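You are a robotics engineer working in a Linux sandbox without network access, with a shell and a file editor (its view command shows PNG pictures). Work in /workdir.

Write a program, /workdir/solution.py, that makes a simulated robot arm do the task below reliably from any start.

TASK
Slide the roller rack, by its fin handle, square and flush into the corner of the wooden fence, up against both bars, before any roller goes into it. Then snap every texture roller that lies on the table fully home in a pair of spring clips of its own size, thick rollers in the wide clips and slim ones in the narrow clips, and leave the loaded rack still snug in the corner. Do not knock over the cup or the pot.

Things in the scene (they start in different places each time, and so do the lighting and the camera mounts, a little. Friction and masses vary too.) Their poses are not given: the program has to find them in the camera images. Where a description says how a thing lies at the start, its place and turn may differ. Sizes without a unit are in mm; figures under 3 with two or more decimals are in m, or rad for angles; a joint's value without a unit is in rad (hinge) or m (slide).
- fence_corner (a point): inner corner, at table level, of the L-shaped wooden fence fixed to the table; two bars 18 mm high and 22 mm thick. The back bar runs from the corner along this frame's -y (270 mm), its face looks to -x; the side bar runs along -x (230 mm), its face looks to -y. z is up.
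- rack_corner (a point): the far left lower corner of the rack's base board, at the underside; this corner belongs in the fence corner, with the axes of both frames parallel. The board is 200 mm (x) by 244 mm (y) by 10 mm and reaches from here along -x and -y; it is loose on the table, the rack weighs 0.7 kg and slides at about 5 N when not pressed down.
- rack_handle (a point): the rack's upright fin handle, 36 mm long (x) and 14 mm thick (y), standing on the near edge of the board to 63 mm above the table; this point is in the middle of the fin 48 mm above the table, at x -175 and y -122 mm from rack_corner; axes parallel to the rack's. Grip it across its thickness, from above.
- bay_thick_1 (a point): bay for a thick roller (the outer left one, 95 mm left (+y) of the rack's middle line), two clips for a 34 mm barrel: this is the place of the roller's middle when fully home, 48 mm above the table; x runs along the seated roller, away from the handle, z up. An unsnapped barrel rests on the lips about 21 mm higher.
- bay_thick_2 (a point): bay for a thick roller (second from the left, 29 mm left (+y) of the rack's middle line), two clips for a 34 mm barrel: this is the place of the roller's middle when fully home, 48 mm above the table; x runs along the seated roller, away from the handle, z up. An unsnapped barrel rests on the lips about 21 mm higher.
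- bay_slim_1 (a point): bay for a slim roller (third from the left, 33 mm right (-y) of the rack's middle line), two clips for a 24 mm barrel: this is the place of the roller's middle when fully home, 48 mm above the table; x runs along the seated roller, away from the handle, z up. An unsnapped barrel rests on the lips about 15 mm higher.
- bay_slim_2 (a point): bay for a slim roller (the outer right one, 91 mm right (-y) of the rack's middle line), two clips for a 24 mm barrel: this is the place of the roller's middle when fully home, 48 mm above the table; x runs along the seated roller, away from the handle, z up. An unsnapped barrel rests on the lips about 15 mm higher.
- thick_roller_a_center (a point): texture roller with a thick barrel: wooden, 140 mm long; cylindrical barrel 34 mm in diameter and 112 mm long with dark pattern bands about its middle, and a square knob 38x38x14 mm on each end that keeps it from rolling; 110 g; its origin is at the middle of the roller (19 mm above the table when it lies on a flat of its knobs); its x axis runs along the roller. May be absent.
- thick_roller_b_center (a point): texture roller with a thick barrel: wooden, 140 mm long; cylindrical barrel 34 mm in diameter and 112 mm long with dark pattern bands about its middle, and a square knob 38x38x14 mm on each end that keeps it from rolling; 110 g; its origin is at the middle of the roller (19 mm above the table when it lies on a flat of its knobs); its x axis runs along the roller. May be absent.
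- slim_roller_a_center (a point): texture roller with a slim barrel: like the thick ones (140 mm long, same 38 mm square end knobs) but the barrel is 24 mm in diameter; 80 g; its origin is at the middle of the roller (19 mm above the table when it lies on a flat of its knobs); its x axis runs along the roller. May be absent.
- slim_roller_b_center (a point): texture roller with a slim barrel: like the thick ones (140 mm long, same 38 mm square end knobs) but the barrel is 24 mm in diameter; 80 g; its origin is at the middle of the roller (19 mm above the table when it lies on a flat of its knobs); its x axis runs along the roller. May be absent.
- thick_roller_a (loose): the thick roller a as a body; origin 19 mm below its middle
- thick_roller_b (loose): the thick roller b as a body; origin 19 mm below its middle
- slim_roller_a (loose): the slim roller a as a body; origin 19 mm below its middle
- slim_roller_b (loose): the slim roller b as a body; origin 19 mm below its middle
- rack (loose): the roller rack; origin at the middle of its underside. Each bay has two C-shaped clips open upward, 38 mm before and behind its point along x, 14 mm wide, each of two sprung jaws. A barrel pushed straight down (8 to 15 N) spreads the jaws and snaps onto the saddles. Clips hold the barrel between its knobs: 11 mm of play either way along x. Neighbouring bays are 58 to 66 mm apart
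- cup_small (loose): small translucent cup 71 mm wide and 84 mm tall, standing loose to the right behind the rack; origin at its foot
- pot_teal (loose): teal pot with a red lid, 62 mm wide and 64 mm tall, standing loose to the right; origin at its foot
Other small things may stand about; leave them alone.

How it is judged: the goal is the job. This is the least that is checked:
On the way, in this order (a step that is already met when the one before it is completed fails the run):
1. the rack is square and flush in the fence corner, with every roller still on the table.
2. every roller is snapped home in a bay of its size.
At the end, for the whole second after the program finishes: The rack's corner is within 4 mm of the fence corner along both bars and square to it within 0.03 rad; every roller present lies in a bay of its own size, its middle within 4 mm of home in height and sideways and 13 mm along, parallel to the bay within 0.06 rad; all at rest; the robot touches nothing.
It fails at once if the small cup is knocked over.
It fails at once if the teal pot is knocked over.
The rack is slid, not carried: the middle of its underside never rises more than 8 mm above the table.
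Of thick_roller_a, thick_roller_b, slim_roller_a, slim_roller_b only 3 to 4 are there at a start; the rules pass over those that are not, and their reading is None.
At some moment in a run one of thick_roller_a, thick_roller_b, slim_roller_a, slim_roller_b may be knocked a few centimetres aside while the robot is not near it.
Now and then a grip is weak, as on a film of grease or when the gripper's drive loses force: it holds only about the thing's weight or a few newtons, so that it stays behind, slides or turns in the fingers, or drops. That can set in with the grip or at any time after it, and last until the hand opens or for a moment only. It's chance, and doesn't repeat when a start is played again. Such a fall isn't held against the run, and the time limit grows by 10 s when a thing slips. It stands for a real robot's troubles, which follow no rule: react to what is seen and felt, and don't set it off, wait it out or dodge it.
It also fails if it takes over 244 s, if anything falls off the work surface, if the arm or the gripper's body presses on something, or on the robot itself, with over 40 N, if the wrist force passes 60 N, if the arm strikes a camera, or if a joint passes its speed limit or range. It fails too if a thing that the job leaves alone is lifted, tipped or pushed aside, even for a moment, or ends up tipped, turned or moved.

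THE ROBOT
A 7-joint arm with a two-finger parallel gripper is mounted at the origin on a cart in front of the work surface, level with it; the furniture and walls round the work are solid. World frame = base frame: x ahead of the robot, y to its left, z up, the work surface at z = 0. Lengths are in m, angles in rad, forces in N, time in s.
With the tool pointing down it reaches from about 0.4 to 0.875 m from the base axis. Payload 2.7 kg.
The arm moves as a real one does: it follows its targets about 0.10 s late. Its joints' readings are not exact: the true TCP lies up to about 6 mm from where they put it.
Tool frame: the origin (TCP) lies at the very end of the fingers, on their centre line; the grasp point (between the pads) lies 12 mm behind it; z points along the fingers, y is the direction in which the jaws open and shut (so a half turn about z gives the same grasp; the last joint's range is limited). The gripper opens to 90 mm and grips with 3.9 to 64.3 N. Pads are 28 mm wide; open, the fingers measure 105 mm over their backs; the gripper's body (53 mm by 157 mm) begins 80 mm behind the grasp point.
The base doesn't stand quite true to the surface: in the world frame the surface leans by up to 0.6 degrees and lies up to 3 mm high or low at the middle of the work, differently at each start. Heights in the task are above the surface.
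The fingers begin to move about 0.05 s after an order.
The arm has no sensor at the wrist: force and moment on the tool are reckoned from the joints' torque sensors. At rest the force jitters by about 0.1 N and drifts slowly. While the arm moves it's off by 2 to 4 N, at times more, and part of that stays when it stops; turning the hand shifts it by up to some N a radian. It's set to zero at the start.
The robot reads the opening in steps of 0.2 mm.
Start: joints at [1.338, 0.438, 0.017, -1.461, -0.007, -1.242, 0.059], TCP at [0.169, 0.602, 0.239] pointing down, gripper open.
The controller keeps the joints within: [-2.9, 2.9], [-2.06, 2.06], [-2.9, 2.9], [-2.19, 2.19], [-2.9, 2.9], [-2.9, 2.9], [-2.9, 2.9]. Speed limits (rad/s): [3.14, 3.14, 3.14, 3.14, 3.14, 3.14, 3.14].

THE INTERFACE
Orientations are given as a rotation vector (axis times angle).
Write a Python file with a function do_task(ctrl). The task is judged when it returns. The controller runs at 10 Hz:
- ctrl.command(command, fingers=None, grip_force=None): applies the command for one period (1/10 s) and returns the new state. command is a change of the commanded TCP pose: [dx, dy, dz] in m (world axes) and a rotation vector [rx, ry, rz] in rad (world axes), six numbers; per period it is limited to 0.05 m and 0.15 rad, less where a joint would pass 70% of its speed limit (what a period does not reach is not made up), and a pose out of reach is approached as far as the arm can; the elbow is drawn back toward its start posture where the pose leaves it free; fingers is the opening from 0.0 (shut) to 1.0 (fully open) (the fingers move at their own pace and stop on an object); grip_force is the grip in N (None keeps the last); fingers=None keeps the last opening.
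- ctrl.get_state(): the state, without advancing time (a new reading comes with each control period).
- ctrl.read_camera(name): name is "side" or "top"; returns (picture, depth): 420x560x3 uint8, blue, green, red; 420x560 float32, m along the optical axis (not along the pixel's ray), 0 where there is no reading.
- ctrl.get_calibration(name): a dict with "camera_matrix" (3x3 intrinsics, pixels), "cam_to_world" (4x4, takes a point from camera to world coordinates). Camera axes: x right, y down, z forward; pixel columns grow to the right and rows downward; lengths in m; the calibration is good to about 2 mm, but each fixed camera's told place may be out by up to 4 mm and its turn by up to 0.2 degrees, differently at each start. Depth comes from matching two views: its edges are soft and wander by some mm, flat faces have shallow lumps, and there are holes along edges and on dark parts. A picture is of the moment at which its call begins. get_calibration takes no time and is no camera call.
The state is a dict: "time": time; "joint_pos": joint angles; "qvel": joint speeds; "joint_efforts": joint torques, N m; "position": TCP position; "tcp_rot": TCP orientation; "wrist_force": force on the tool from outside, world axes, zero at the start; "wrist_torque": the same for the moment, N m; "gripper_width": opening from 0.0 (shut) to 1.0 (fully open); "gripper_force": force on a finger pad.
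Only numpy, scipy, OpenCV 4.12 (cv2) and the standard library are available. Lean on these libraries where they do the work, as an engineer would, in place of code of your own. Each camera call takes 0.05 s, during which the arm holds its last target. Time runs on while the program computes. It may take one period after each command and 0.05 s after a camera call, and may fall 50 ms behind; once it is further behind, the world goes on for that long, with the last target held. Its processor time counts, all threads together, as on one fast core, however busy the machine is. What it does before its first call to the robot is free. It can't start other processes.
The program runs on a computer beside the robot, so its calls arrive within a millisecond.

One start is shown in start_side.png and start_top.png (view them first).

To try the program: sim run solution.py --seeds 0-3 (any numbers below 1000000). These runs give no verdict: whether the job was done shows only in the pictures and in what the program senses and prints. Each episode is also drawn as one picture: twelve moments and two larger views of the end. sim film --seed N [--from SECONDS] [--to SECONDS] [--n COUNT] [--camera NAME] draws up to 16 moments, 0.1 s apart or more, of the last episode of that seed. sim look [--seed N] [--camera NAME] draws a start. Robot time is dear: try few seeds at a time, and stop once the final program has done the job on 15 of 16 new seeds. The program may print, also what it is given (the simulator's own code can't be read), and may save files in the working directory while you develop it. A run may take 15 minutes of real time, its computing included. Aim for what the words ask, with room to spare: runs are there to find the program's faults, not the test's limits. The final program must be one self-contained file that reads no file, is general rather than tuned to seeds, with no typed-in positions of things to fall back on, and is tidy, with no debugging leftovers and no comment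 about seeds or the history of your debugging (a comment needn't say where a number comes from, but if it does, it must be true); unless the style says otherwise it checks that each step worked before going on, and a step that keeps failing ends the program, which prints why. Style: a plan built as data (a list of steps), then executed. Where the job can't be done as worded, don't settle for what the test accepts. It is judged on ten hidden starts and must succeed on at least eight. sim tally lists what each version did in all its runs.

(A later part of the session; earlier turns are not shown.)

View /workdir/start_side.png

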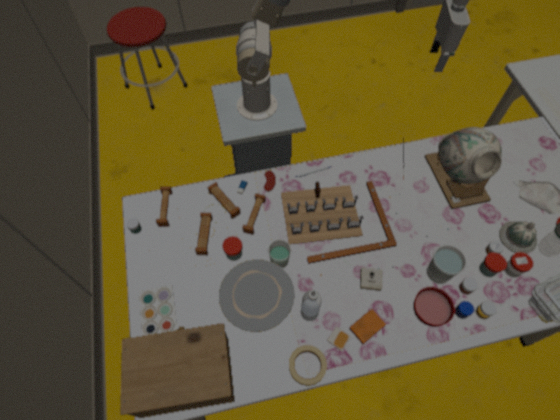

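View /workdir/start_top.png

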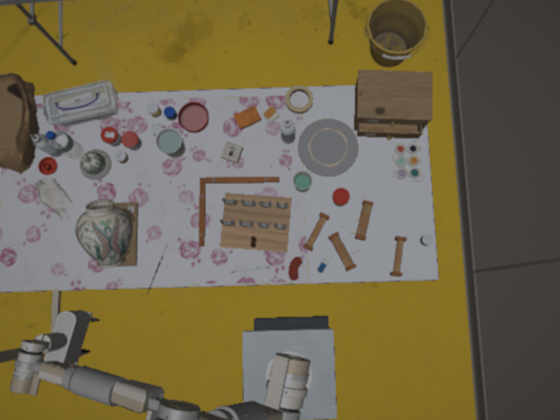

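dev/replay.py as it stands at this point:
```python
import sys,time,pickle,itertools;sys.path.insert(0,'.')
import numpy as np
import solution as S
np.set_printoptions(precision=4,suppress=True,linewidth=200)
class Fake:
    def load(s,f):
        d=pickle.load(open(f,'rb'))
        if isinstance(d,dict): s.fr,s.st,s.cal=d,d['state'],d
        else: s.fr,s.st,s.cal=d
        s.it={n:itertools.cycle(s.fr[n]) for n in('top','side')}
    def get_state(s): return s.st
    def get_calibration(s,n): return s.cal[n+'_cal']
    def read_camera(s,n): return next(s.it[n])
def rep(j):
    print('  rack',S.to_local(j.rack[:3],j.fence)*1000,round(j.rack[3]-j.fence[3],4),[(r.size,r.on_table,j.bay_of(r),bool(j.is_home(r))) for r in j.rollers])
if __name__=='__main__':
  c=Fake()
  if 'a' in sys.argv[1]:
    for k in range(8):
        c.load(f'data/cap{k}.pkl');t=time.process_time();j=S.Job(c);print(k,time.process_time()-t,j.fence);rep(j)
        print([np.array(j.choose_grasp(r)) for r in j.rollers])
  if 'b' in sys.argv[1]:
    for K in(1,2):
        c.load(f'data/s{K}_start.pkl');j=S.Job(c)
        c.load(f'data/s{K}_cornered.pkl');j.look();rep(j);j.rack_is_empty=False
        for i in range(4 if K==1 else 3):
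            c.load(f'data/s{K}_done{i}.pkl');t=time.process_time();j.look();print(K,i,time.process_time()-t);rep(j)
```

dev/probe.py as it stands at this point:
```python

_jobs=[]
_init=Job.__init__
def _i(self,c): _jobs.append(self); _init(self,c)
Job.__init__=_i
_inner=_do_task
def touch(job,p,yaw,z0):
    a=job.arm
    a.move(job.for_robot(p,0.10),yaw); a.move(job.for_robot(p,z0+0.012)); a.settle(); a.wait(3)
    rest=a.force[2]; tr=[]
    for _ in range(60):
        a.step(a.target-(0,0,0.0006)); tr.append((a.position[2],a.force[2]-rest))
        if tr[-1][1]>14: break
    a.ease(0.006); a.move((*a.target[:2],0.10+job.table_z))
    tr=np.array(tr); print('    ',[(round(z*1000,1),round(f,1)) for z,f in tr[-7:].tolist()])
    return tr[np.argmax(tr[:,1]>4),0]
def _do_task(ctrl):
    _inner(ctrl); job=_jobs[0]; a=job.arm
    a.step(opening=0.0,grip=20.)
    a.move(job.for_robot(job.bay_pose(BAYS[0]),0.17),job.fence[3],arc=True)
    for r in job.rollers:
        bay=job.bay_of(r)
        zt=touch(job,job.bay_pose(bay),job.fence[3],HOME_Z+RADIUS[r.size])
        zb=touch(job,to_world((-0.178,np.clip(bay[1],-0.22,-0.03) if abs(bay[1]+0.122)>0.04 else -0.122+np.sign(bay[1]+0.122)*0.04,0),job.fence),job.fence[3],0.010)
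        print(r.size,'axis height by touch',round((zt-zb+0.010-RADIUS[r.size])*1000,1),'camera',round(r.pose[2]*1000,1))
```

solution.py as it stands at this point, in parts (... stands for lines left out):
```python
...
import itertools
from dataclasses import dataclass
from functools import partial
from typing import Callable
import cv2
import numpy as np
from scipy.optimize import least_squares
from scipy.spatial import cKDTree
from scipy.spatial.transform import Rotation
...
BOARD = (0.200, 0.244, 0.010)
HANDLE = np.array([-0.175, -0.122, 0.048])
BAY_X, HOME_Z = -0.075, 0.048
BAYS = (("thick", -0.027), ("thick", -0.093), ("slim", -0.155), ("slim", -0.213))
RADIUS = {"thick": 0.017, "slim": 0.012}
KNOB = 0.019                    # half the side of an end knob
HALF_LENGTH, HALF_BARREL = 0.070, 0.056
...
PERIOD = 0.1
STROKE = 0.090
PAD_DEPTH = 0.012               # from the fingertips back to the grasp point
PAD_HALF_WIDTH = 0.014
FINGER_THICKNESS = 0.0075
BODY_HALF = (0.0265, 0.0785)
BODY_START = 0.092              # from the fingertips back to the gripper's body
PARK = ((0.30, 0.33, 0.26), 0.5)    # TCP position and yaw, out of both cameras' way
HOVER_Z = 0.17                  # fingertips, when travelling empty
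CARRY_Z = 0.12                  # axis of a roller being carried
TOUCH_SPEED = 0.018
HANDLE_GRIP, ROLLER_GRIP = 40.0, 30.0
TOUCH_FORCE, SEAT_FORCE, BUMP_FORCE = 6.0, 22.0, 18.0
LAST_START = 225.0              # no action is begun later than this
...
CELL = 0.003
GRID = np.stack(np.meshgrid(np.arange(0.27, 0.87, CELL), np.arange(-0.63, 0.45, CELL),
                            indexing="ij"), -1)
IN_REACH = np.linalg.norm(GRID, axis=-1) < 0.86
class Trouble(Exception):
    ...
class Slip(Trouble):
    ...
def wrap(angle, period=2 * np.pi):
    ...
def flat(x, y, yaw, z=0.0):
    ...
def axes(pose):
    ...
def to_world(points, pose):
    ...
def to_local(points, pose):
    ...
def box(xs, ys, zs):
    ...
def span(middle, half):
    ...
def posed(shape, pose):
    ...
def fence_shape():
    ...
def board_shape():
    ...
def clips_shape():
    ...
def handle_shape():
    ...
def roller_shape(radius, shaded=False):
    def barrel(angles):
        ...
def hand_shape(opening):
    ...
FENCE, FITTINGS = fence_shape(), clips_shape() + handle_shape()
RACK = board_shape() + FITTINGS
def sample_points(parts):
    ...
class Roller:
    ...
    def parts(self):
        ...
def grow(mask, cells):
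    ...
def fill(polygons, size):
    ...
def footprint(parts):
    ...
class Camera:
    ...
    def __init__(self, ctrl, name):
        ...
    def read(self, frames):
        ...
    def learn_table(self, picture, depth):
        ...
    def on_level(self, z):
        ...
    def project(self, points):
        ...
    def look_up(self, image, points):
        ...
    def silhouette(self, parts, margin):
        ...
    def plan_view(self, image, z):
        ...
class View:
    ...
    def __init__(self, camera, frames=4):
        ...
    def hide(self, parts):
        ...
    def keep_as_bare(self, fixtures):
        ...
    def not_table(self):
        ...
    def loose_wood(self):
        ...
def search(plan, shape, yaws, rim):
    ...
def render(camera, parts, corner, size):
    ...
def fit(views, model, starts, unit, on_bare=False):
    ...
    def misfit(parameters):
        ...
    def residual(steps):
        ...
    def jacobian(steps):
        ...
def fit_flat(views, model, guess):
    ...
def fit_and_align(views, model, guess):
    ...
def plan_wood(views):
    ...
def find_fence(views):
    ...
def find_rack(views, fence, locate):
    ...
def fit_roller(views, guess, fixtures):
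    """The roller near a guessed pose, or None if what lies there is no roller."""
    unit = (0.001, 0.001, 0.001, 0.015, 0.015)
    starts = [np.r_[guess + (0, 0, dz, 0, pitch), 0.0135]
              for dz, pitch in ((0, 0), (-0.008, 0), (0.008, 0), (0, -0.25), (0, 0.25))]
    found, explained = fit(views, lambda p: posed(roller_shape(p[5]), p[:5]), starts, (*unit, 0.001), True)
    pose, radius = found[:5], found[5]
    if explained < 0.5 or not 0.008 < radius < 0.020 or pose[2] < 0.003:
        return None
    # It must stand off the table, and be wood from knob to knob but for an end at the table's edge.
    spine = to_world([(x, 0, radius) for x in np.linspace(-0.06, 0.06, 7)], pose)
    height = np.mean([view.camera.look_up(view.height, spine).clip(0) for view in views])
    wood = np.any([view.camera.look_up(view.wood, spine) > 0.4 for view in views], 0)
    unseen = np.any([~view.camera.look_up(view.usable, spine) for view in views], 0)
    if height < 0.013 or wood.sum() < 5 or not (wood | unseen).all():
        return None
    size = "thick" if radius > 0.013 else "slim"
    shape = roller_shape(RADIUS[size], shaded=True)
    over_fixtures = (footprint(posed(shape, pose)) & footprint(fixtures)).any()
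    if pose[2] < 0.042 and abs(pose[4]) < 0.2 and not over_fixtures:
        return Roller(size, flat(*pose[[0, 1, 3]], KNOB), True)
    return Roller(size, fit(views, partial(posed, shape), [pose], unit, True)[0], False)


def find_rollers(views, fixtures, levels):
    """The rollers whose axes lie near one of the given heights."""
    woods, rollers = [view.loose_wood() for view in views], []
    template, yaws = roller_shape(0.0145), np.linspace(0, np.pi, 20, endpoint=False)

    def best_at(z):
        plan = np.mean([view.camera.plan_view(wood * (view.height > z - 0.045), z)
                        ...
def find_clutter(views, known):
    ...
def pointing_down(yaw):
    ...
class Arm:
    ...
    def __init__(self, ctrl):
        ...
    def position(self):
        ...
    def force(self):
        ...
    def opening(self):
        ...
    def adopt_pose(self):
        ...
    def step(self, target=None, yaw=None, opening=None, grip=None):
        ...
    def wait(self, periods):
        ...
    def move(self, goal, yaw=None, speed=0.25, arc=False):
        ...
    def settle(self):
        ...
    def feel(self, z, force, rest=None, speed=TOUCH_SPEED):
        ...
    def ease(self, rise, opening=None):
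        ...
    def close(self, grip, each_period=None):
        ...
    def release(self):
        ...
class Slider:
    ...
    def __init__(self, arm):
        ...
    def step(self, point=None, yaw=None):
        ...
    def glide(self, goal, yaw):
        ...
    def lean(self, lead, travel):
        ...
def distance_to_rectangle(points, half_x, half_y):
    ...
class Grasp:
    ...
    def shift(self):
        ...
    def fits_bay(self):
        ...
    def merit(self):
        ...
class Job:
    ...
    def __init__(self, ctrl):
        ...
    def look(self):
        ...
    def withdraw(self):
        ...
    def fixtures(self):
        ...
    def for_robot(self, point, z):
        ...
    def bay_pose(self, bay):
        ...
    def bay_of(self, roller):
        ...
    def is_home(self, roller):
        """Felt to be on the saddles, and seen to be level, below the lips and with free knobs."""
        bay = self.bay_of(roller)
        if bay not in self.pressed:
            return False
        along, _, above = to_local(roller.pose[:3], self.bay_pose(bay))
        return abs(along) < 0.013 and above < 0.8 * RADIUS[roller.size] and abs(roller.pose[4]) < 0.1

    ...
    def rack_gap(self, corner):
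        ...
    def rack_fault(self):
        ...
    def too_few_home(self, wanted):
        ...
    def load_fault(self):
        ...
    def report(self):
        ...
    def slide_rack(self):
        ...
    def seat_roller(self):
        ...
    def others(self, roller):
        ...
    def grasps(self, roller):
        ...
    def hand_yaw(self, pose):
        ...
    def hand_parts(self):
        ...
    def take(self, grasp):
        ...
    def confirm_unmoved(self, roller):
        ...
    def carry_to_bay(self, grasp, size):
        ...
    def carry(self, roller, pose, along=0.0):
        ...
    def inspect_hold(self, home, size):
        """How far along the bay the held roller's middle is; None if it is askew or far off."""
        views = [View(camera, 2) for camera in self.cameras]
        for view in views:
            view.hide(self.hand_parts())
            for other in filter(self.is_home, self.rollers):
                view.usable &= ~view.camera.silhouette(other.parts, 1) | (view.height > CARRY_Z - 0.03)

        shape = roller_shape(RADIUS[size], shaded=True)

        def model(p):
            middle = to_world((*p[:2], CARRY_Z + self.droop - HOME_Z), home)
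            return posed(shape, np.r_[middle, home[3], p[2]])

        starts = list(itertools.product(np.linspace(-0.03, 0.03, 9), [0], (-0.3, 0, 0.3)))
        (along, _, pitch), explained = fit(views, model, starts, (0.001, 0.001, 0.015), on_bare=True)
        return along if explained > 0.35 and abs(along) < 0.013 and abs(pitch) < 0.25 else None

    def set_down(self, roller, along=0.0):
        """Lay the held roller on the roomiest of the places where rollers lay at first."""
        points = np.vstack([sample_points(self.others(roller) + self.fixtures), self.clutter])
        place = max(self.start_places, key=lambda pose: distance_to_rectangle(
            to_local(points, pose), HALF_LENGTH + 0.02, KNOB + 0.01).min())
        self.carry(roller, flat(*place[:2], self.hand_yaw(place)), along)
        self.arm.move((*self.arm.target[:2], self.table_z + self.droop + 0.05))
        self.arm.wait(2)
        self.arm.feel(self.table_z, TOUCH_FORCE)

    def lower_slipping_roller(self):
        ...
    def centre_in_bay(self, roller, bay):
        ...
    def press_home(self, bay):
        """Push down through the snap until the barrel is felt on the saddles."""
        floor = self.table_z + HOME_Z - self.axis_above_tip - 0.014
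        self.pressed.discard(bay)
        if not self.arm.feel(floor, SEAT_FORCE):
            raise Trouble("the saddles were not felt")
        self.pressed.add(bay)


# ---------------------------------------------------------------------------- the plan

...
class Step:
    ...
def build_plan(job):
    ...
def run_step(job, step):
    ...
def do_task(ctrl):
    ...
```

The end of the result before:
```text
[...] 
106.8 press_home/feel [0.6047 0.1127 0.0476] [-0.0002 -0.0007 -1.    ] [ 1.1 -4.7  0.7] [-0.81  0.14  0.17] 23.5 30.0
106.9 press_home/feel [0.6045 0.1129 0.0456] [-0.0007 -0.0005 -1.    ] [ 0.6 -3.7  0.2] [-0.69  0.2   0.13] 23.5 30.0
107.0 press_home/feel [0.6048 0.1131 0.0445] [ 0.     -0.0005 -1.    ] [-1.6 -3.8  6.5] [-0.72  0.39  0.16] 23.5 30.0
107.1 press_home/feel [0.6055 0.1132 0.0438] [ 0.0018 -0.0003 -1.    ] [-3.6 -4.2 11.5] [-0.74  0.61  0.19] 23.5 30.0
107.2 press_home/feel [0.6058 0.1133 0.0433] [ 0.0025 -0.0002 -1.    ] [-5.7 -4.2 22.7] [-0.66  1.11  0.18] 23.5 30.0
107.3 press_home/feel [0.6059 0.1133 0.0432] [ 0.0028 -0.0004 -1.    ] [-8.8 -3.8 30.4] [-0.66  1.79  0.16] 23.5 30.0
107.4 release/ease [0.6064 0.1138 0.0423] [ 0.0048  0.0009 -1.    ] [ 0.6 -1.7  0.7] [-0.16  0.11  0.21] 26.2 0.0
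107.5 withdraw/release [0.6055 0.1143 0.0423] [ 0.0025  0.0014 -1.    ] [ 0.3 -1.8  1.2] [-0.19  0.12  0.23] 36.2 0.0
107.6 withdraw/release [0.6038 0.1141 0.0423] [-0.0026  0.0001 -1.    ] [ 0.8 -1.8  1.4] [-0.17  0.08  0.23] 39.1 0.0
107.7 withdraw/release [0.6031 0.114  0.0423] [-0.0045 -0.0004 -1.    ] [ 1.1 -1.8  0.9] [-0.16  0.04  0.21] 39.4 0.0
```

```bash
cd /workdir && python3 - <<'EOF'
s=open('solution.py').read()
a='''        self.pressed.add(bay)
'''
b='''        self.pressed.add(bay)
        # Let go of under load, the hand would spring forward and flick the roller along the clips.
        self.arm.ease(0.003)
        self.arm.wait(2)
'''
assert s.count(a)==1
open('solution.py','w').write(s.replace(a,b))
EOF
cat > dev/short.py <<'EOF'

LAST_START=30
_jobs=[]
_init=Job.__init__
def _i(self,c): _jobs.append(self); _init(self,c)
Job.__init__=_i
_inner=_do_task
def _do_task(ctrl):
    _inner(ctrl); print(*_jobs[0].report(),sep='\n')
EOF
cat solution.py dev/tap.py dev/hold.py dev/short.py > dev/pr.py; rm -r data/r253474; sim run dev/pr.py --seeds 106; python3 - <<'EOF'
import pickle,numpy as np
np.set_printoptions(precision=4,suppress=True,linewidth=200)
log,_=pickle.load(open('/workdir/data/r253474/log.pkl','rb'))
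for i,(a,b) in enumerate(zip(log,log[1:])):
    if a[0].startswith('press_home/feel') and not b[0].startswith('press_home/feel'):
        for l in log[i-4:i+9]: print(round(l[3]['time'],1),l[0],l[1],np.array(l[3]['position']),np.array(l[3]['wrist_force']).round(1),round(l[3]['gripper_width']*90,1),round(l[3]['gripper_force'],1))
EOF
```

```text
seed 106: ran (46.14 s, 3.74 s of it while the program computed)
  peaks (forces smoothed over 0.04 s; joint_speed as a share of its limit): {'wrist_N': 34.73, 'joint_speed': 0.24}
  printed:
    key 253474
      0.0 s  slide the rack into the corner: the rack is 18.5 mm and 98.5 mm off the bars, -0.155 rad off square
     20.4 s  seat roller 1 of 3: 0 of the 3 rollers in sight are home
       took thick [ 0.4123 -0.3216  0.019   2.9414  0.    ] True 0.0 [0. 0. 0.] tip 0.0135 droop 0.0 tz 0.0007 [ 0.4128 -0.315   0.0071] -0.2
       hold [0.0019 0.0014 0.1214] 0.78
    Stopped: no time is left for 'seat roller 2 of 3': 1 of the 3 rollers in sight are home
    rack: (+0.2, +1.3) mm and -0.001 rad from the corner
    thick roller: (+11.5, +1.9, +3.5) mm from home
    end 43.2
seed 106 drawn, picture: /workdir/pics/film_36_106.png
1 run
39.6 press_home/feel [0.6099 0.2988 0.0386] [0.6094 0.2991 0.0405] [ 1.7 -3.5  0.6] 33.6 30.0
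39.7 press_home/feel [0.6099 0.2988 0.0368] [0.6097 0.2993 0.0395] [-0.9 -3.8  9.9] 33.6 30.0
39.8 press_home/feel [0.6099 0.2988 0.035 ] [0.6098 0.2993 0.0394] [-3.3 -4.5 16.7] 33.6 30.0
39.9 press_home/feel [0.6099 0.2988 0.0332] [0.6101 0.2994 0.0393] [-5.4 -5.1 24.3] 33.6 30.0
40.0 press_home/feel [0.6099 0.2988 0.0314] [0.6103 0.2995 0.0392] [-8.3 -5.9 32.8] 33.6 30.0
40.1 press_home/ease [0.6099 0.2988 0.0422] [0.6105 0.2995 0.0392] [-6.7 -5.7 32.2] 33.6 30.0
40.2 seat_roller/press_home [0.6099 0.2988 0.0422] [0.6104 0.2995 0.0394] [ 0.5 -4.5 13.9] 33.6 30.0
40.3 seat_roller/press_home [0.6099 0.2988 0.0422] [0.6104 0.2995 0.0394] [ 2.2 -3.6 12.8] 33.6 30.0
40.4 release/ease [0.6099 0.2988 0.0424] [0.6097 0.2995 0.0389] [ 1.3 -3.9  1.5] 36.3 0.0
40.5 withdraw/release [0.6099 0.2988 0.0424] [0.6091 0.2992 0.0392] [ 2.2 -3.8  4.1] 46.3 0.0
40.6 withdraw/release [0.6099 0.2988 0.0424] [0.6084 0.2988 0.0391] [ 2.5 -4.   3.1] 49.2 0.0
40.7 withdraw/release [0.6099 0.2988 0.0424] [0.6081 0.2986 0.0391] [ 2.5 -4.1  3.3] 49.5 0.0
40.8 release/move [0.6099 0.2988 0.0463] [0.6076 0.2984 0.0399] [ 2.2 -3.6  2.8] 49.5 0.0
```

```bash
cd /workdir && for t in 39.0 40.2 41.0 41.8 42.6; do sim film --seed 106 --from $t --to $(python3 -c "print(round($t+0.4,1))") --n 2 --camera side; done > /tmp/l.txt; cat /tmp/l.txt; python3 - <<'EOF'
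import cv2,numpy as np
fs=[l.split()[-1] for l in open('/tmp/l.txt')]
out=[]
for f in fs:
    im=cv2.imread(f)
    for k in(0,1):
        t=im[:,600*k:600*k+600]; c=cv2.resize(t[175:275,355:445],None,fx=3,fy=3,interpolation=cv2.INTER_CUBIC); c[:14,:80]=t[:14,:80]; out.append(c)
cv2.imwrite('/workdir/v.png',np.vstack([np.hstack(out[:5]),np.hstack(out[5:])]))
EOF
```

View /workdir/v.png

```text
picture: /workdir/pics/part_5_106.png
picture: /workdir/pics/part_6_106.png
picture: /workdir/pics/part_7_106.png
picture: /workdir/pics/part_8_106.png
picture: /workdir/pics/part_9_106.png
```

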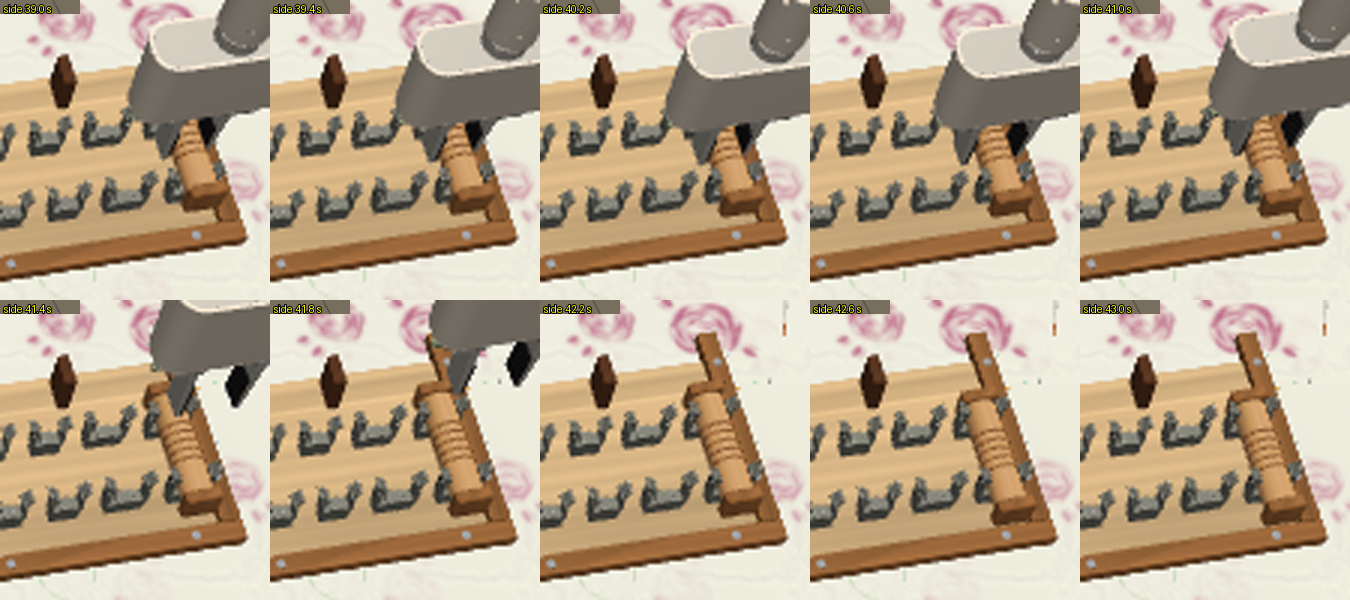

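```bash
cd /workdir && python3 - <<'EOF'
s=open('solution.py').read()
b='''        # Let go of under load, the hand would spring forward and flick the roller along the clips.
        self.arm.ease(0.003)
        self.arm.wait(2)
'''
open('solution.py','w').write(s.replace(b,''))
import pickle,numpy as np
np.set_printoptions(precision=4,suppress=True,linewidth=200)
log,_=pickle.load(open('/workdir/data/r253474/log.pkl','rb'))
for l in log:
    if 38.0<l[3]['time']<40.1 or 29.4<l[3]['time']<31.4: print(round(l[3]['time'],1),l[0],l[1],np.array(l[3]['position']),np.array(l[3]['wrist_force']).round(1),round(l[3]['gripper_width']*90,1),round(l[3]['gripper_force'],1))
EOF
md5sum solution.py
```

```text
29.5 take/take [ 0.4124 -0.3153  0.0062] [ 0.411  -0.3145  0.0027] [3.1 0.1 1.2] 64.0 0.0
29.6 take/take [ 0.4124 -0.3153  0.0062] [ 0.4113 -0.3143  0.0038] [3.7 0.4 1.4] 64.0 0.0
29.7 take/take [ 0.4124 -0.3153  0.0062] [ 0.4117 -0.3144  0.005 ] [3.2 0.2 1.6] 64.0 0.0
29.8 take/close [ 0.4124 -0.3153  0.0062] [ 0.412  -0.3146  0.006 ] [3.  0.2 1.4] 61.5 0.0
29.9 take/close [ 0.4124 -0.3153  0.0062] [ 0.4123 -0.3148  0.0066] [3.  0.1 1.4] 51.0 0.0
30.0 take/close [ 0.4124 -0.3153  0.0062] [ 0.4124 -0.315   0.0069] [ 3.  -0.6  1.4] 39.1 0.0
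30.1 take/close [ 0.4124 -0.3153  0.0062] [ 0.4126 -0.315   0.007 ] [ 3.  -0.1  0.9] 33.6 30.0
30.2 take/close [ 0.4124 -0.3153  0.0062] [ 0.4128 -0.315   0.0071] [ 3.  -0.3  0.8] 33.6 30.0
30.3 carry_to_bay/move [ 0.4124 -0.3153  0.0079] [ 0.4127 -0.315   0.0074] [ 2.9 -0.6  0.9] 33.6 30.0
30.4 carry_to_bay/move [ 0.4124 -0.3153  0.013 ] [ 0.4121 -0.3146  0.0092] [ 2.9 -0.   1.2] 33.6 30.0
30.5 carry_to_bay/move [ 0.4124 -0.3153  0.021 ] [ 0.411  -0.3138  0.0138] [ 3.  -1.   1.2] 33.6 30.0
30.6 carry_to_bay/move [ 0.4124 -0.3153  0.0315] [ 0.4097 -0.3128  0.0212] [ 2.8 -1.3  0.2] 33.6 30.0
30.7 carry_to_bay/move [ 0.4124 -0.3153  0.0437] [ 0.4109 -0.3134  0.0321] [ 3.1 -1.9  0.7] 33.6 30.0
30.8 carry_to_bay/move [ 0.4124 -0.3153  0.0567] [ 0.4122 -0.3141  0.0448] [ 2.5 -2.7 -0.8] 33.6 30.0
30.9 carry_to_bay/move [ 0.4124 -0.3153  0.0698] [ 0.4133 -0.3137  0.0581] [ 2.4 -2.9 -1.2] 33.6 30.0
31.0 carry_to_bay/move [ 0.4124 -0.3153  0.082 ] [ 0.4133 -0.3142  0.0713] [ 1.6 -1.6 -1.4] 33.6 30.0
31.1 carry_to_bay/move [ 0.4124 -0.3153  0.0924] [ 0.413  -0.3147  0.0835] [ 1.1 -1.3 -0.3] 33.6 30.0
31.2 carry_to_bay/move [ 0.4124 -0.3153  0.1005] [ 0.413  -0.3149  0.0938] [ 1.4 -1.4 -0.3] 33.6 30.0
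31.3 carry_to_bay/move [ 0.4124 -0.3153  0.1055] [ 0.4129 -0.3149  0.1016] [ 1.2 -1.9 -1.8] 33.6 30.0
38.1 press_home/feel [0.6099 0.2988 0.0656] [0.61   0.2991 0.0682] [ 1.4 -1.8  1.4] 33.6 30.0
38.2 press_home/feel [0.6099 0.2988 0.0638] [0.61   0.2991 0.0664] [ 1.2 -2.4  1.8] 33.6 30.0
38.3 press_home/feel [0.6099 0.2988 0.062 ] [0.61   0.2991 0.0646] [ 1.  -1.9  1.8] 33.6 30.0
38.4 press_home/feel [0.6099 0.2988 0.0602] [0.6101 0.2989 0.0629] [ 0.8 -2.5  1.9] 33.6 30.0
38.5 press_home/feel [0.6099 0.2988 0.0584] [0.6104 0.2987 0.0615] [-0.1 -1.9  4.6] 33.6 30.0
38.6 press_home/feel [0.6099 0.2988 0.0566] [0.6108 0.2988 0.0602] [ 0.4 -3.1  5.5] 33.6 30.0
38.7 press_home/feel [0.6099 0.2988 0.0548] [0.6108 0.2988 0.0583] [ 0.1 -2.8  6.7] 33.6 30.0
38.8 press_home/feel [0.6099 0.2988 0.053 ] [0.6108 0.2989 0.0565] [ 0.1 -2.3  8.4] 33.6 30.0
38.9 press_home/feel [0.6099 0.2988 0.0512] [0.6109 0.2989 0.0548] [ 1.  -2.9  8.8] 33.6 30.0
39.0 press_home/feel [0.6099 0.2988 0.0494] [0.6109 0.2989 0.053 ] [ 1.  -2.9  8.1] 33.6 30.0
39.1 press_home/feel [0.6099 0.2988 0.0476] [0.6108 0.2989 0.051 ] [ 1.7 -2.8  7.3] 33.6 30.0
39.2 press_home/feel [0.6099 0.2988 0.0458] [0.6103 0.2989 0.0485] [ 1.8 -2.5  3.8] 33.6 30.0
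39.3 press_home/feel [0.6099 0.2988 0.044 ] [0.6097 0.2989 0.046 ] [ 2.6 -2.7  1.1] 33.6 30.0
39.4 press_home/feel [0.6099 0.2988 0.0422] [0.6092 0.299  0.0437] [ 2.9 -2.7  0.2] 33.6 30.0
39.5 press_home/feel [0.6099 0.2988 0.0404] [0.6091 0.299  0.0419] [ 2.2 -3.  -0.3] 33.6 30.0
39.6 press_home/feel [0.6099 0.2988 0.0386] [0.6094 0.2991 0.0405] [ 1.7 -3.5  0.6] 33.6 30.0
39.7 press_home/feel [0.6099 0.2988 0.0368] [0.6097 0.2993 0.0395] [-0.9 -3.8  9.9] 33.6 30.0
39.8 press_home/feel [0.6099 0.2988 0.035 ] [0.6098 0.2993 0.0394] [-3.3 -4.5 16.7] 33.6 30.0
39.9 press_home/feel [0.6099 0.2988 0.0332] [0.6101 0.2994 0.0393] [-5.4 -5.1 24.3] 33.6 30.0
40.0 press_home/feel [0.6099 0.2988 0.0314] [0.6103 0.2995 0.0392] [-8.3 -5.9 32.8] 33.6 30.0
f5b13bc13e3525c20346d52b2e1479a8  solution.py
```

```bash
cd /workdir && sim run solution.py --seeds 108-111; sim tally | tail -3
```

```text
seed 108: ran (125.33 s, 13.13 s of it while the program computed)
  peaks (forces smoothed over 0.04 s; joint_speed as a share of its limit): {'wrist_N': 36.42, 'joint_speed': 0.24}
  printed:
      0.0 s  slide the rack into the corner: the rack is 79.8 mm and 68.5 mm off the bars, 0.197 rad off square
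     23.6 s  seat roller 1 of 4: 0 of the 4 rollers in sight are home
     44.3 s  seat roller 2 of 4: 1 of the 4 rollers in sight are home
     49.8 s    the roller has moved
     53.3 s  seat roller 2 of 4: 1 of the 4 rollers in sight are home
     76.5 s  seat roller 3 of 4: 2 of the 4 rollers in sight are home
     99.4 s  seat roller 4 of 4: 3 of the 4 rollers in sight are home
    121.4 s  done; as the cameras see it:
      rack: (+1.3, +1.3) mm and +0.001 rad from the corner
      thick roller: (+1.7, +0.2, +7.3) mm from home
      slim roller: (+1.2, +0.7, +5.1) mm from home
      slim roller: (+5.1, +0.5, +5.7) mm from home
      thick roller: (+2.7, +1.0, +6.0) mm from home
seed 109: ran (231.3 s, 21.6 s of it while the program computed)
  peaks (forces smoothed over 0.04 s; joint_speed as a share of its limit): {'wrist_N': 34.13, 'joint_speed': 0.27}
  printed:
      0.0 s  slide the rack into the corner: the rack is 45.9 mm and 78.0 mm off the bars, 0.004 rad off square
     21.7 s  seat roller 1 of 4: 0 of the 4 rollers in sight are home
     44.1 s  seat roller 2 of 4: 1 of the 4 rollers in sight are home
     67.5 s    the roller sat badly in the fingers and was put down
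     71.9 s  seat roller 2 of 4: 1 of the 4 rollers in sight are home
     95.6 s    the roller sat badly in the fingers and was put down
    100.0 s  seat roller 2 of 4: 1 of the 4 rollers in sight are home
    123.5 s    the roller sat badly in the fingers and was put down
    127.9 s  seat roller 2 of 4: 1 of the 4 rollers in sight are home
    151.1 s  seat roller 3 of 4: 2 of the 4 rollers in sight are home
    173.6 s    the roller sat badly in the fingers and was put down
    177.6 s  seat roller 3 of 4: 2 of the 4 rollers in sight are home
    199.4 s  seat roller 4 of 4: 3 of the 4 rollers in sight are home
    223.1 s    the roller sat badly in the fingers and was put down
    Stopped: no time is left for 'seat roller 4 of 4': 3 of the 4 rollers in sight are home
seed 110: ran (118.78 s, 11.48 s of it while the program computed)
  peaks (forces smoothed over 0.04 s; joint_speed as a share of its limit): {'wrist_N': 36.19, 'joint_speed': 0.32}
  printed:
      0.0 s  slide the rack into the corner: the rack is 38.3 mm and 57.2 mm off the bars, 0.002 rad off square
     20.2 s  seat roller 1 of 4: 0 of the 4 rollers in sight are home
     41.9 s  seat roller 2 of 4: 1 of the 4 rollers in sight are home
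     67.3 s  seat roller 3 of 4: 2 of the 4 rollers in sight are home
     90.1 s  seat roller 4 of 4: 3 of the 4 rollers in sight are home
    115.0 s  done; as the cameras see it:
      rack: (+0.9, +1.7) mm and -0.001 rad from the corner
      thick roller: (-1.1, +1.6, +6.8) mm from home
      thick roller: (-0.0, +2.2, +5.9) mm from home
      slim roller: (+2.4, +1.8, +6.5) mm from home
      slim roller: (-0.6, +1.7, +5.5) mm from home
seed 111: ran (106.59 s, 9.19 s of it while the program computed)
  peaks (forces smoothed over 0.04 s; joint_speed as a share of its limit): {'wrist_N': 34.45, 'joint_speed': 0.23}
  printed:
      0.0 s  slide the rack into the corner: the rack is 30.1 mm and 76.3 mm off the bars, -0.140 rad off square
     20.4 s  seat roller 1 of 3: 0 of the 3 rollers in sight are home
     30.5 s    the grip gave way
     35.0 s  seat roller 1 of 3: 0 of the 3 rollers in sight are home
     57.9 s  seat roller 2 of 3: 1 of the 3 rollers in sight are home
     81.5 s  seat roller 3 of 3: 2 of the 3 rollers in sight are home
    103.3 s  done; as the cameras see it:
      rack: (+1.2, +1.1) mm and -0.004 rad from the corner
      thick roller: (+0.3, +0.6, +6.2) mm from home
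      slim roller: (-1.2, +1.0, +4.5) mm from home
      thick roller: (+5.7, +0.5, +5.8) mm from home
seed 108 drawn, picture: /workdir/pics/film_40_108.png
seed 109 drawn, picture: /workdir/pics/film_40_109.png
seed 110 drawn, picture: /workdir/pics/film_40_110.png
seed 111 drawn, picture: /workdir/pics/film_40_111.png
4 run
version 14, solution.py as it stands: 8 runs, on seeds 104-111; peak wrist force 36 N, highest fall 0 mm, largest shift of a thing to be left alone 0 mm
version 15, dev/pr.py: 1 runs, on seeds 106; peak wrist force 35 N, highest fall 0 mm, largest shift of a thing to be left alone 0 mm
version 16, dev/pr.py: 1 runs, on seeds 106; peak wrist force 35 N, highest fall 0 mm, largest shift of a thing to be left alone 0 mm
```

```bash
cd /workdir && (cat solution.py dev/tap.py dev/hold.py dev/short.py; echo "LAST_START=75") > dev/pr.py; sim run dev/pr.py --seeds 109; (cat solution.py dev/tap.py dev/probe.py | sed 's/for r in job.rollers:$/for r in filter(job.is_home,job.rollers):/'; echo "LAST_START=30") > dev/pr2.py; sim run dev/pr2.py --seeds 110
```

```text
seed 109: ran (92.57 s, 8.87 s of it while the program computed)
  peaks (forces smoothed over 0.04 s; joint_speed as a share of its limit): {'wrist_N': 33.84, 'joint_speed': 0.27}
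  printed:
    key 271617
      0.0 s  slide the rack into the corner: the rack is 45.9 mm and 78.0 mm off the bars, 0.004 rad off square
     21.8 s  seat roller 1 of 4: 0 of the 4 rollers in sight are home
       took thick [ 0.5503 -0.1774  0.019   2.5619  0.    ] True 0.0 [0. 0. 0.] tip 0.0135 droop 0.0 tz 0.0075 [ 0.5513 -0.171   0.014 ] -0.58
       hold [-0.0031  0.0039  0.0893] 0.89
     44.0 s  seat roller 2 of 4: 1 of the 4 rollers in sight are home
       took thick [ 0.4994 -0.3192  0.019   0.2034  0.    ] True 0.0 [0. 0. 0.] tip 0.0135 droop 0.0 tz 0.0092 [ 0.5    -0.3127  0.0154] 0.2
       hold [ 0.0008  0.0036 -0.2229] 0.89
     66.8 s  seat roller 3 of 4: 2 of the 4 rollers in sight are home
       took slim [ 0.668  -0.2685  0.019   2.8012  0.    ] True 0.0 [0. 0. 0.] tip 0.0135 droop 0.0 tz 0.01 [ 0.6679 -0.2616  0.0157] -0.34
     84.7 s    the grip gave way
    Stopped: no time is left for 'seat roller 3 of 4': 2 of the 4 rollers in sight are home
    rack: (+0.4, +1.8) mm and -0.003 rad from the corner
    thick roller: (-1.7, +1.4, +5.4) mm from home
    thick roller: (+4.7, +2.0, +3.9) mm from home
    end 89.2
seed 109 drawn, picture: /workdir/pics/film_41_109.png
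1 run
seed 110: ran (57.01 s, 4.81 s of it while the program computed)
  peaks (forces smoothed over 0.04 s; joint_speed as a share of its limit): {'wrist_N': 36.49, 'joint_speed': 0.3}
  printed:
    key 259739
      0.0 s  slide the rack into the corner: the rack is 38.3 mm and 57.2 mm off the bars, 0.002 rad off square
     20.3 s  seat roller 1 of 4: 0 of the 4 rollers in sight are home
    Stopped: no time is left for 'seat roller 2 of 4': 1 of the 4 rollers in sight are home
         [(71.2, -0.7), (70.7, 1.2), (70.6, 3.8), (70.5, 7.0), (70.5, 9.3), (70.4, 11.7), (70.4, 14.2)]
         [(16.2, -1.3), (15.6, -1.1), (15.0, -0.9), (14.8, 4.1), (14.7, 8.0), (14.7, 11.9), (14.6, 16.1)]
    thick axis height by touch 48.7 camera 53.9
    end 55.7
seed 110 drawn, picture: /workdir/pics/film_42_110.png
1 run
```

```bash
cd /workdir && python3 dev/t15.py 271617
```

View /workdir/v.png

```text
[]
   hold [-0.0031  0.0039  0.0894] 0.88 | single [array([-0.0019,  0.0022,  0.2675]), array([-0.0032,  0.0039,  0.0891])] | level (array([-0.0004,  0.0022]), np.float64(0.8659906371251256))
[('thick', array([4.7, 2. , 4. ]))]
   hold [ 0.0008  0.0036 -0.2218] 0.88 | single [array([-0.0019,  0.0026,  0.3343]), array([ 0.0028,  0.0021, -0.2735])] | level (array([-0.0028,  0.0054]), np.float64(0.8792464034733475))
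[('thick', array([-1.7,  1.4,  5.4])), ('thick', array([4.7, 2. , 3.9]))]
[('thick', array([-1.7,  1.5,  5.4])), ('thick', array([4.7, 2. , 3.9]))]
```

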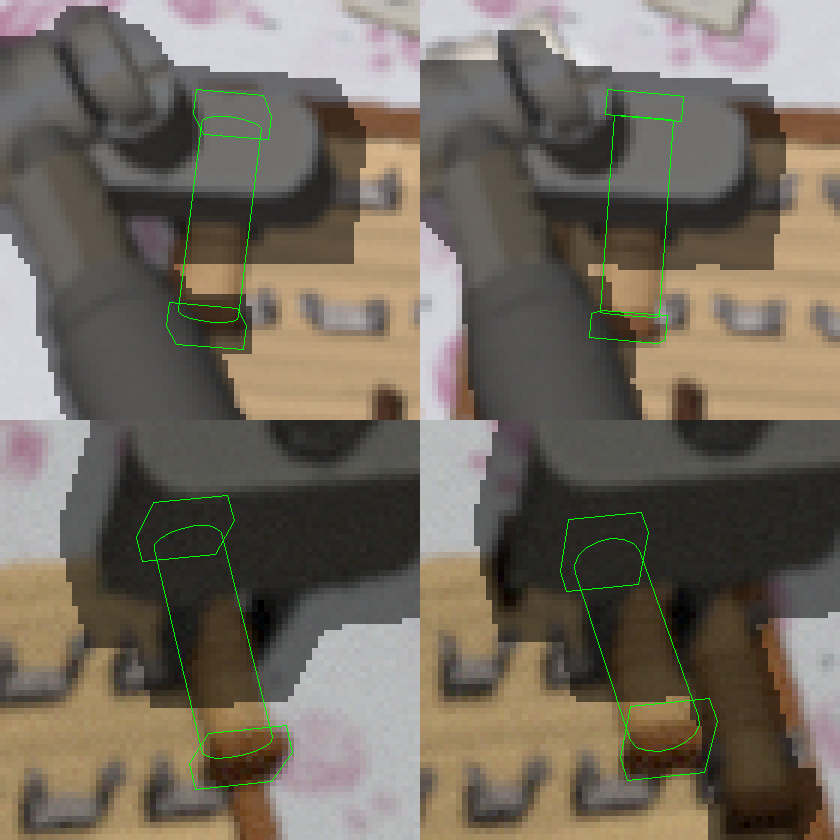

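```bash
cd /workdir && cat > dev/t17.py <<'EOF'
import sys,glob,os;sys.path.insert(0,'dev')
from replay import *
c=Fake();_fit=S.fit;last=[]
def fit(views,model,starts,unit,on_bare=False):
    r=_fit(views,model,starts,unit,on_bare)
    if len(starts)==27:
        l=_fit(views,lambda p:model(np.r_[p,0]),[s[:2] for s in starts[::3]],unit[:2],on_bare);last.append((r,l))
    return r
S.fit=fit
for d in sorted(glob.glob('data/r*/')):
    fs=sorted(glob.glob(d+'f*.pkl'))
    if not fs: continue
    log=pickle.load(open(d+'log.pkl','rb'))[0];mt=os.path.getmtime(d+'log.pkl');fs=[f for f in fs if os.path.getmtime(f)>=mt]
    st=[pickle.load(open(f,'rb'))[1] for f in fs];print(d)
    c.load(fs[0]);j=S.Job(c);pend=None
    for f,s in list(zip(fs,st))[1:]:
        c.load(f)
        if np.linalg.norm(s['position']-(.3,.33,.26))<.02:
            j.look()
            if j.rack_gap(j.fence) is None: j.rack_is_empty=False;j.flush=j.flush if j.flush is not None else j.rack
            j.pressed=set(S.BAYS)
            if pend:
                bay,p0,i0=pend;(r,e),(l,el)=last[-1];i1=int(f[-8:-4])
                pr=[x for x in log[i0:i1] if x[0].startswith('press_home')]
                ro=[x for x in j.rollers if j.bay_of(x)==bay];true=np.nan
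                if pr and ro: true=S.to_local(ro[0].pose[:3],j.bay_pose(bay))[0]-((pr[-1][1]-log[i0-1][1])@S.axes(j.fence))[0]
                print(f'  bay{S.BAYS.index(bay)} pitched x={r[0]*1e3:5.1f} p={r[2]:5.2f} e={e:.2f} | level x={l[0]*1e3:5.1f} y={l[1]*1e3:4.1f} e={el:.2f} ratio={(1-e)/(1-el):.2f} | later {true*1e3:5.1f}')
            pend=None
        elif s['gripper_force']>10 and j.flush is not None:
            j.arm.state=s;j.arm.adopt_pose();size='thick' if s['gripper_width']>.33 else 'slim'
            bay=min(S.BAYS,key=lambda b:np.linalg.norm(j.bay_pose(b)[:2]-s['position'][:2]));j.table_z=s['position'][2]-.1065
            j.inspect_hold(j.bay_pose(bay),size);pend=(bay,s['position'],int(f[-8:-4]))
EOF
python3 dev/t17.py
```

```text
data/r253474/
  bay0 pitched x=  1.9 p= 0.12 e=0.77 | level x=  3.9 y=-0.4 e=0.79 ratio=1.08 | later  13.3
data/r259739/
  bay0 pitched x= -1.0 p= 0.02 e=0.86 | level x= -0.5 y= 3.3 e=0.86 ratio=0.99 | later  -0.8
data/r260230/
  bay0 pitched x=  1.9 p= 0.10 e=0.87 | level x=  3.9 y=-1.8 e=0.86 ratio=0.89 | later   4.9
  bay1 pitched x= -4.2 p=-0.21 e=0.80 | level x= -8.0 y= 7.8 e=0.79 ratio=0.95 | later  -4.8
  bay2 pitched x=  2.5 p= 0.07 e=0.90 | level x=  4.6 y= 6.1 e=0.89 ratio=0.97 | later   5.4
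  bay3 pitched x= -7.0 p=-0.04 e=0.87 | level x= -7.7 y= 5.4 e=0.87 ratio=1.03 | later  -7.5
data/r269324/
  bay0 pitched x= -6.6 p= 0.07 e=0.72 | level x= -4.2 y= 3.9 e=0.76 ratio=1.16 | later   nan
  bay2 pitched x= -0.8 p= 0.08 e=0.84 | level x=  0.8 y= 4.6 e=0.83 ratio=0.97 | later   nan
  bay1 pitched x=-11.1 p= 0.38 e=0.84 | level x= -6.2 y= 5.0 e=0.91 ratio=1.75 | later   nan
  bay1 pitched x= -7.1 p=-0.03 e=0.91 | level x= -6.8 y= 6.2 e=0.91 ratio=1.01 | later   nan
data/r271617/
  bay0 pitched x= -3.1 p= 0.09 e=0.88 | level x= -0.4 y= 2.2 e=0.87 ratio=0.90 | later   1.6
  bay1 pitched x=  0.8 p=-0.22 e=0.88 | level x= -2.8 y= 5.4 e=0.88 ratio=0.99 | later  -0.8
data/r273448/
  bay0 pitched x=  1.9 p= 0.10 e=0.83 | level x=  3.6 y=-1.5 e=0.81 ratio=0.89 | later   3.5
  bay1 pitched x=  2.7 p= 0.03 e=0.84 | level x=  3.1 y= 2.4 e=0.84 ratio=1.01 | later   2.9
  bay2 pitched x=  3.0 p= 0.05 e=0.80 | level x=  4.2 y= 3.2 e=0.80 ratio=1.03 | later   3.2
  bay3 pitched x=  2.5 p= 0.07 e=0.88 | level x=  3.5 y= 2.8 e=0.87 ratio=0.97 | later   2.5
data/r275790/
  bay0 pitched x= -1.0 p= 0.08 e=0.90 | level x=  0.2 y=-0.1 e=0.89 ratio=0.91 | later   1.2
data/r280108/
  bay0 pitched x= -2.8 p= 0.04 e=0.73 | level x= -2.4 y= 2.2 e=0.74 ratio=1.07 | later  -1.8
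  bay1 pitched x=  6.6 p= 0.06 e=0.93 | level x=  7.3 y= 0.8 e=0.93 ratio=0.94 | later   8.3
  bay2 pitched x= -0.0 p=-0.01 e=0.91 | level x= -0.3 y= 3.4 e=0.91 ratio=1.01 | later  -0.9
  bay3 pitched x=  1.5 p= 0.13 e=0.87 | level x=  4.3 y= 0.4 e=0.84 ratio=0.85 | later   6.1
data/r280452/
  bay0 pitched x=  0.2 p= 0.07 e=0.89 | level x=  0.5 y= 0.7 e=0.88 ratio=0.94 | later   1.0
  bay2 pitched x= -2.3 p=-0.04 e=0.89 | level x= -3.4 y= 3.8 e=0.88 ratio=0.98 | later  -3.8
  bay3 pitched x= -5.6 p= 0.03 e=0.91 | level x= -4.4 y= 2.3 e=0.91 ratio=1.03 | later  -3.1
data/r295137/
  bay0 pitched x= -1.7 p= 0.07 e=0.91 | level x= -0.5 y= 0.4 e=0.90 ratio=0.93 | later   0.8
  bay2 pitched x= -1.9 p=-0.03 e=0.87 | level x= -2.7 y= 4.1 e=0.88 ratio=1.05 | later  -1.8
  bay3 pitched x=  0.7 p= 0.07 e=0.89 | level x=  2.3 y= 2.9 e=0.88 ratio=0.92 | later   1.6
data/r299585/
  bay0 pitched x=  0.5 p= 0.09 e=0.88 | level x=  1.0 y= 0.4 e=0.87 ratio=0.94 | later   nan
  bay1 pitched x= -5.2 p=-0.03 e=0.94 | level x= -5.6 y= 2.9 e=0.94 ratio=1.05 | later   nan
  bay2 pitched x=  2.7 p=-0.04 e=0.93 | level x=  2.3 y= 4.2 e=0.93 ratio=0.98 | later   nan
  bay3 pitched x=  0.7 p= 0.04 e=0.90 | level x=  2.1 y= 0.2 e=0.90 ratio=0.98 | later   nan
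data/r311113/
  bay0 pitched x= -2.1 p= 0.03 e=0.91 | level x= -1.7 y=-0.0 e=0.91 ratio=1.02 | later  -0.0
  bay1 pitched x=  1.2 p=-0.02 e=0.92 | level x=  0.7 y= 2.7 e=0.92 ratio=1.01 | later   2.6
  bay2 pitched x=  3.8 p=-0.06 e=0.90 | level x=  2.2 y= 2.7 e=0.90 ratio=0.98 | later   1.2
  bay3 pitched x= -3.7 p= 0.09 e=0.87 | level x= -0.8 y= 0.1 e=0.86 ratio=0.91 | later  -0.1
data/r314069/
  bay0 pitched x=  0.0 p= 0.09 e=0.93 | level x=  0.9 y= 1.9 e=0.92 ratio=0.89 | later   3.6
  bay1 pitched x=  3.2 p= 0.02 e=0.89 | level x=  4.0 y= 1.0 e=0.90 ratio=1.02 | later   3.7
  bay2 pitched x=  4.1 p=-0.06 e=0.90 | level x=  3.0 y= 3.2 e=0.90 ratio=0.99 | later   1.6
  bay3 pitched x=  5.9 p=-0.22 e=0.89 | level x=  5.3 y= 3.0 e=0.92 ratio=1.27 | later   5.1
```

```bash
cd /workdir && python3 - <<'EOF'
s=open('solution.py').read()
a=s[s.index('\n        shape = roller_shape(RADIUS[size], shaded=True)\n\n        def model(p):'):s.index('    def set_down(')]
b='''        shape = roller_shape(RADIUS[size], shaded=True)
        starts = [(along, 0.0) for along in np.linspace(-0.03, 0.03, 9)]

        def model(pitch, place):
            middle = to_world((*place, CARRY_Z + self.droop - HOME_Z), home)
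            return posed(shape, np.r_[middle, home[3], pitch])

        # The arm may hide one end, so a tilt is believed only if it explains much more.
        ((along, _), level), *tilted = (fit(views, partial(model, pitch), starts, (0.001, 0.001), True)
                                        for pitch in (0.0, -0.4, 0.4))
        askew = any(1 - explained < 0.7 * (1 - level) for _, explained in tilted)
        return None if askew or level < 0.35 or abs(along) > 0.015 else along

'''
s=s.replace(a,b)
a='''abs(along) < 0.013 and above < 0.8 * RADIUS[roller.size] and'''
assert a in s
s=s.replace(a,'''abs(along) < 0.013 and above < 0.95 * RADIUS[roller.size] and''')
open('solution.py','w').write(s)
t=open('dev/t17.py').read()
t=t.replace('''    if len(starts)==27:
        l=_fit(views,lambda p:model(np.r_[p,0]),[s[:2] for s in starts[::3]],unit[:2],on_bare);last.append((r,l))''','''    if len(starts)==9: last.append(r)''')
t=t.replace("(r,e),(l,el)=last[-1]","(l,el),(r,e),(r2,e2)=last[-3:]").replace("pitched x={r[0]*1e3:5.1f} p={r[2]:5.2f} e={e:.2f} | ","").replace("ratio={(1-e)/(1-el):.2f}","ratios={(1-e)/(1-el):.2f} {(1-e2)/(1-el):.2f}")
open('dev/t17.py','w').write(t)
EOF
python3 dev/t17.py | grep bay
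```

```text
  bay0 level x=  3.9 y=-0.4 e=0.79 ratios=1.87 1.48 | later  13.3
  bay0 level x= -0.5 y= 3.3 e=0.86 ratios=2.40 2.07 | later  -0.8
  bay0 level x=  3.9 y=-1.8 e=0.86 ratios=2.32 1.59 | later   4.9
  bay1 level x= -8.0 y= 7.8 e=0.79 ratios=1.13 1.16 | later  -4.8
  bay2 level x=  4.6 y= 6.1 e=0.89 ratios=2.13 1.32 | later   5.4
  bay3 level x= -7.7 y= 5.4 e=0.87 ratios=2.42 1.39 | later  -7.5
  bay0 level x= -4.2 y= 3.9 e=0.76 ratios=1.49 1.70 | later   nan
  bay2 level x=  0.8 y= 4.6 e=0.83 ratios=2.12 1.62 | later   nan
  bay1 level x= -6.2 y= 5.0 e=0.91 ratios=2.25 1.72 | later   nan
  bay1 level x= -6.8 y= 6.2 e=0.91 ratios=2.34 2.00 | later   nan
  bay0 level x= -0.4 y= 2.2 e=0.87 ratios=2.13 1.55 | later   1.6
  bay1 level x= -2.8 y= 5.4 e=0.88 ratios=1.39 1.33 | later  -0.8
  bay0 level x=  3.6 y=-1.5 e=0.81 ratios=2.07 1.27 | later   3.5
  bay1 level x=  3.1 y= 2.4 e=0.84 ratios=1.86 1.49 | later   2.9
  bay2 level x=  4.2 y= 3.2 e=0.80 ratios=1.86 1.32 | later   3.2
  bay3 level x=  3.5 y= 2.8 e=0.87 ratios=2.69 1.78 | later   2.5
  bay0 level x=  0.2 y=-0.1 e=0.89 ratios=3.04 2.13 | later   1.2
  bay0 level x= -2.4 y= 2.2 e=0.74 ratios=1.75 1.46 | later  -1.8
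  bay1 level x=  7.3 y= 0.8 e=0.93 ratios=2.64 1.75 | later   8.3
  bay2 level x= -0.3 y= 3.4 e=0.91 ratios=2.75 1.78 | later  -0.9
  bay3 level x=  4.3 y= 0.4 e=0.84 ratios=2.35 1.07 | later   6.1
  bay0 level x=  0.5 y= 0.7 e=0.88 ratios=3.22 1.97 | later   1.0
  bay2 level x= -3.4 y= 3.8 e=0.88 ratios=2.67 1.61 | later  -3.8
  bay3 level x= -4.4 y= 2.3 e=0.91 ratios=2.34 1.79 | later  -3.1
  bay0 level x= -0.5 y= 0.4 e=0.90 ratios=3.35 2.28 | later   0.8
  bay2 level x= -2.7 y= 4.1 e=0.88 ratios=3.03 1.62 | later  -1.8
  bay3 level x=  2.3 y= 2.9 e=0.88 ratios=2.62 1.43 | later   1.6
  bay0 level x=  1.0 y= 0.4 e=0.87 ratios=2.86 1.90 | later   nan
  bay1 level x= -5.6 y= 2.9 e=0.94 ratios=2.76 2.07 | later   nan
  bay2 level x=  2.3 y= 4.2 e=0.93 ratios=2.77 1.84 | later   nan
  bay3 level x=  2.1 y= 0.2 e=0.90 ratios=3.13 1.52 | later   nan
  bay0 level x= -1.7 y=-0.0 e=0.91 ratios=2.96 2.61 | later  -0.0
  bay1 level x=  0.7 y= 2.7 e=0.92 ratios=2.33 1.86 | later   2.6
  bay2 level x=  2.2 y= 2.7 e=0.90 ratios=1.97 1.76 | later   1.2
  bay3 level x= -0.8 y= 0.1 e=0.86 ratios=2.08 1.27 | later  -0.1
  bay0 level x=  0.9 y= 1.9 e=0.92 ratios=3.03 2.46 | later   3.6
  bay1 level x=  4.0 y= 1.0 e=0.90 ratios=1.64 2.40 | later   3.7
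  bay2 level x=  3.0 y= 3.2 e=0.90 ratios=1.39 2.21 | later   1.6
  bay3 level x=  5.3 y= 3.0 e=0.92 ratios=1.84 1.82 | later   5.1
```

```bash
cd /workdir && sed -i 's/1 - explained < 0.7 \* (1 - level)/1 - explained < 0.8 * (1 - level)/' solution.py && cat > dev/tilt.py <<'EOF'

class T: now=0.0; n=0; plan={1:0.35,3:-0.2,5:-0.4}
def pointing_down(yaw): return Rotation.from_euler("xyz",(np.pi,T.now,yaw))
def ramp(arm,to,dz):
    for v in np.linspace(T.now,to,9)[1:]: T.now=v; arm.step(arm.target+(0,0,dz/8))
    arm.wait(2)
_close=Arm.close
def close(self,grip,each=None):
    if grip==ROLLER_GRIP:
        T.n+=1
        if T.n in T.plan: print('   ** tilt',T.plan[T.n]); ramp(self,T.plan[T.n],0.003)
    return _close(self,grip,each)
Arm.close=close
_carry=Job.carry
def carry(self,*a):
    if T.now: ramp(self.arm,0.0,0.0)
    _carry(self,*a)
Job.carry=carry
_wd=Job.withdraw
def wd(self):
    if T.now: self.arm.release(); ramp(self.arm,0.0,0.0)
    _wd(self)
Job.withdraw=wd
_fit=fit
def fit(views,model,starts,unit,on_bare=False):
    r=_fit(views,model,starts,unit,on_bare)
    if len(starts)==9: print('   hold',r[0],round(r[1],2))
    return r
EOF
cat solution.py dev/tap.py dev/tilt.py > dev/pr.py; sim run dev/pr.py --seeds 109; sim tally | tail -2
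```

```text
seed 109: ran (174.45 s, 16.95 s of it while the program computed)
  peaks (forces smoothed over 0.04 s; joint_speed as a share of its limit): {'wrist_N': 33.86, 'joint_speed': 0.26}
  printed:
    key 271617
      0.0 s  slide the rack into the corner: the rack is 45.9 mm and 78.0 mm off the bars, 0.004 rad off square
     21.8 s  seat roller 1 of 4: 0 of the 4 rollers in sight are home
       ** tilt 0.35
       hold [-0.0153  0.0095] 0.86
       hold [-0.0029  0.003 ] 0.93
       hold [-0.0153  0.0141] 0.74
     43.7 s    the roller sat badly in the fingers and was put down
     47.5 s  seat roller 1 of 4: 0 of the 4 rollers in sight are home
       hold [0.0001 0.0029] 0.85
       hold [ 0.009  -0.0022] 0.72
       hold [-0.0018  0.0075] 0.75
     69.7 s  seat roller 2 of 4: 1 of the 4 rollers in sight are home
       ** tilt -0.2
       hold [-0.0004  0.003 ] 0.8
       hold [ 0.0105 -0.002 ] 0.75
       hold [-0.0002  0.0066] 0.82
     94.9 s  seat roller 3 of 4: 2 of the 4 rollers in sight are home
       hold [-0.0022  0.0069] 0.89
       hold [0.0083 0.0037] 0.86
       hold [-0.0023  0.0066] 0.86
    118.2 s  seat roller 4 of 4: 3 of the 4 rollers in sight are home
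       ** tilt -0.4
       hold [0.0142 0.003 ] 0.82
       hold [0.0228 0.0031] 0.74
       hold [0.015  0.0045] 0.88
    143.0 s    the roller sat badly in the fingers and was put down
    147.2 s  seat roller 4 of 4: 3 of the 4 rollers in sight are home
       hold [-0.0043  0.0043] 0.87
       hold [0.0066 0.0028] 0.8
       hold [-0.0049  0.0062] 0.83
    170.4 s  done; as the cameras see it:
      rack: (+1.3, +2.5) mm and +0.001 rad from the corner
      slim roller: (+2.7, +2.0, +4.6) mm from home
      slim roller: (+3.2, +1.9, +4.2) mm from home
      thick roller: (+2.5, +2.2, +2.9) mm from home
      thick roller: (+2.6, +1.6, +4.6) mm from home
    end 170.4
seed 109 drawn, picture: /workdir/pics/film_43_109.png
1 run
version 19, dev/pr.py: 1 runs, on seeds 109; peak wrist force 34 N, highest fall 10 mm, largest shift of a thing to be left alone 0 mm
The program as it stands hasn't run.
```

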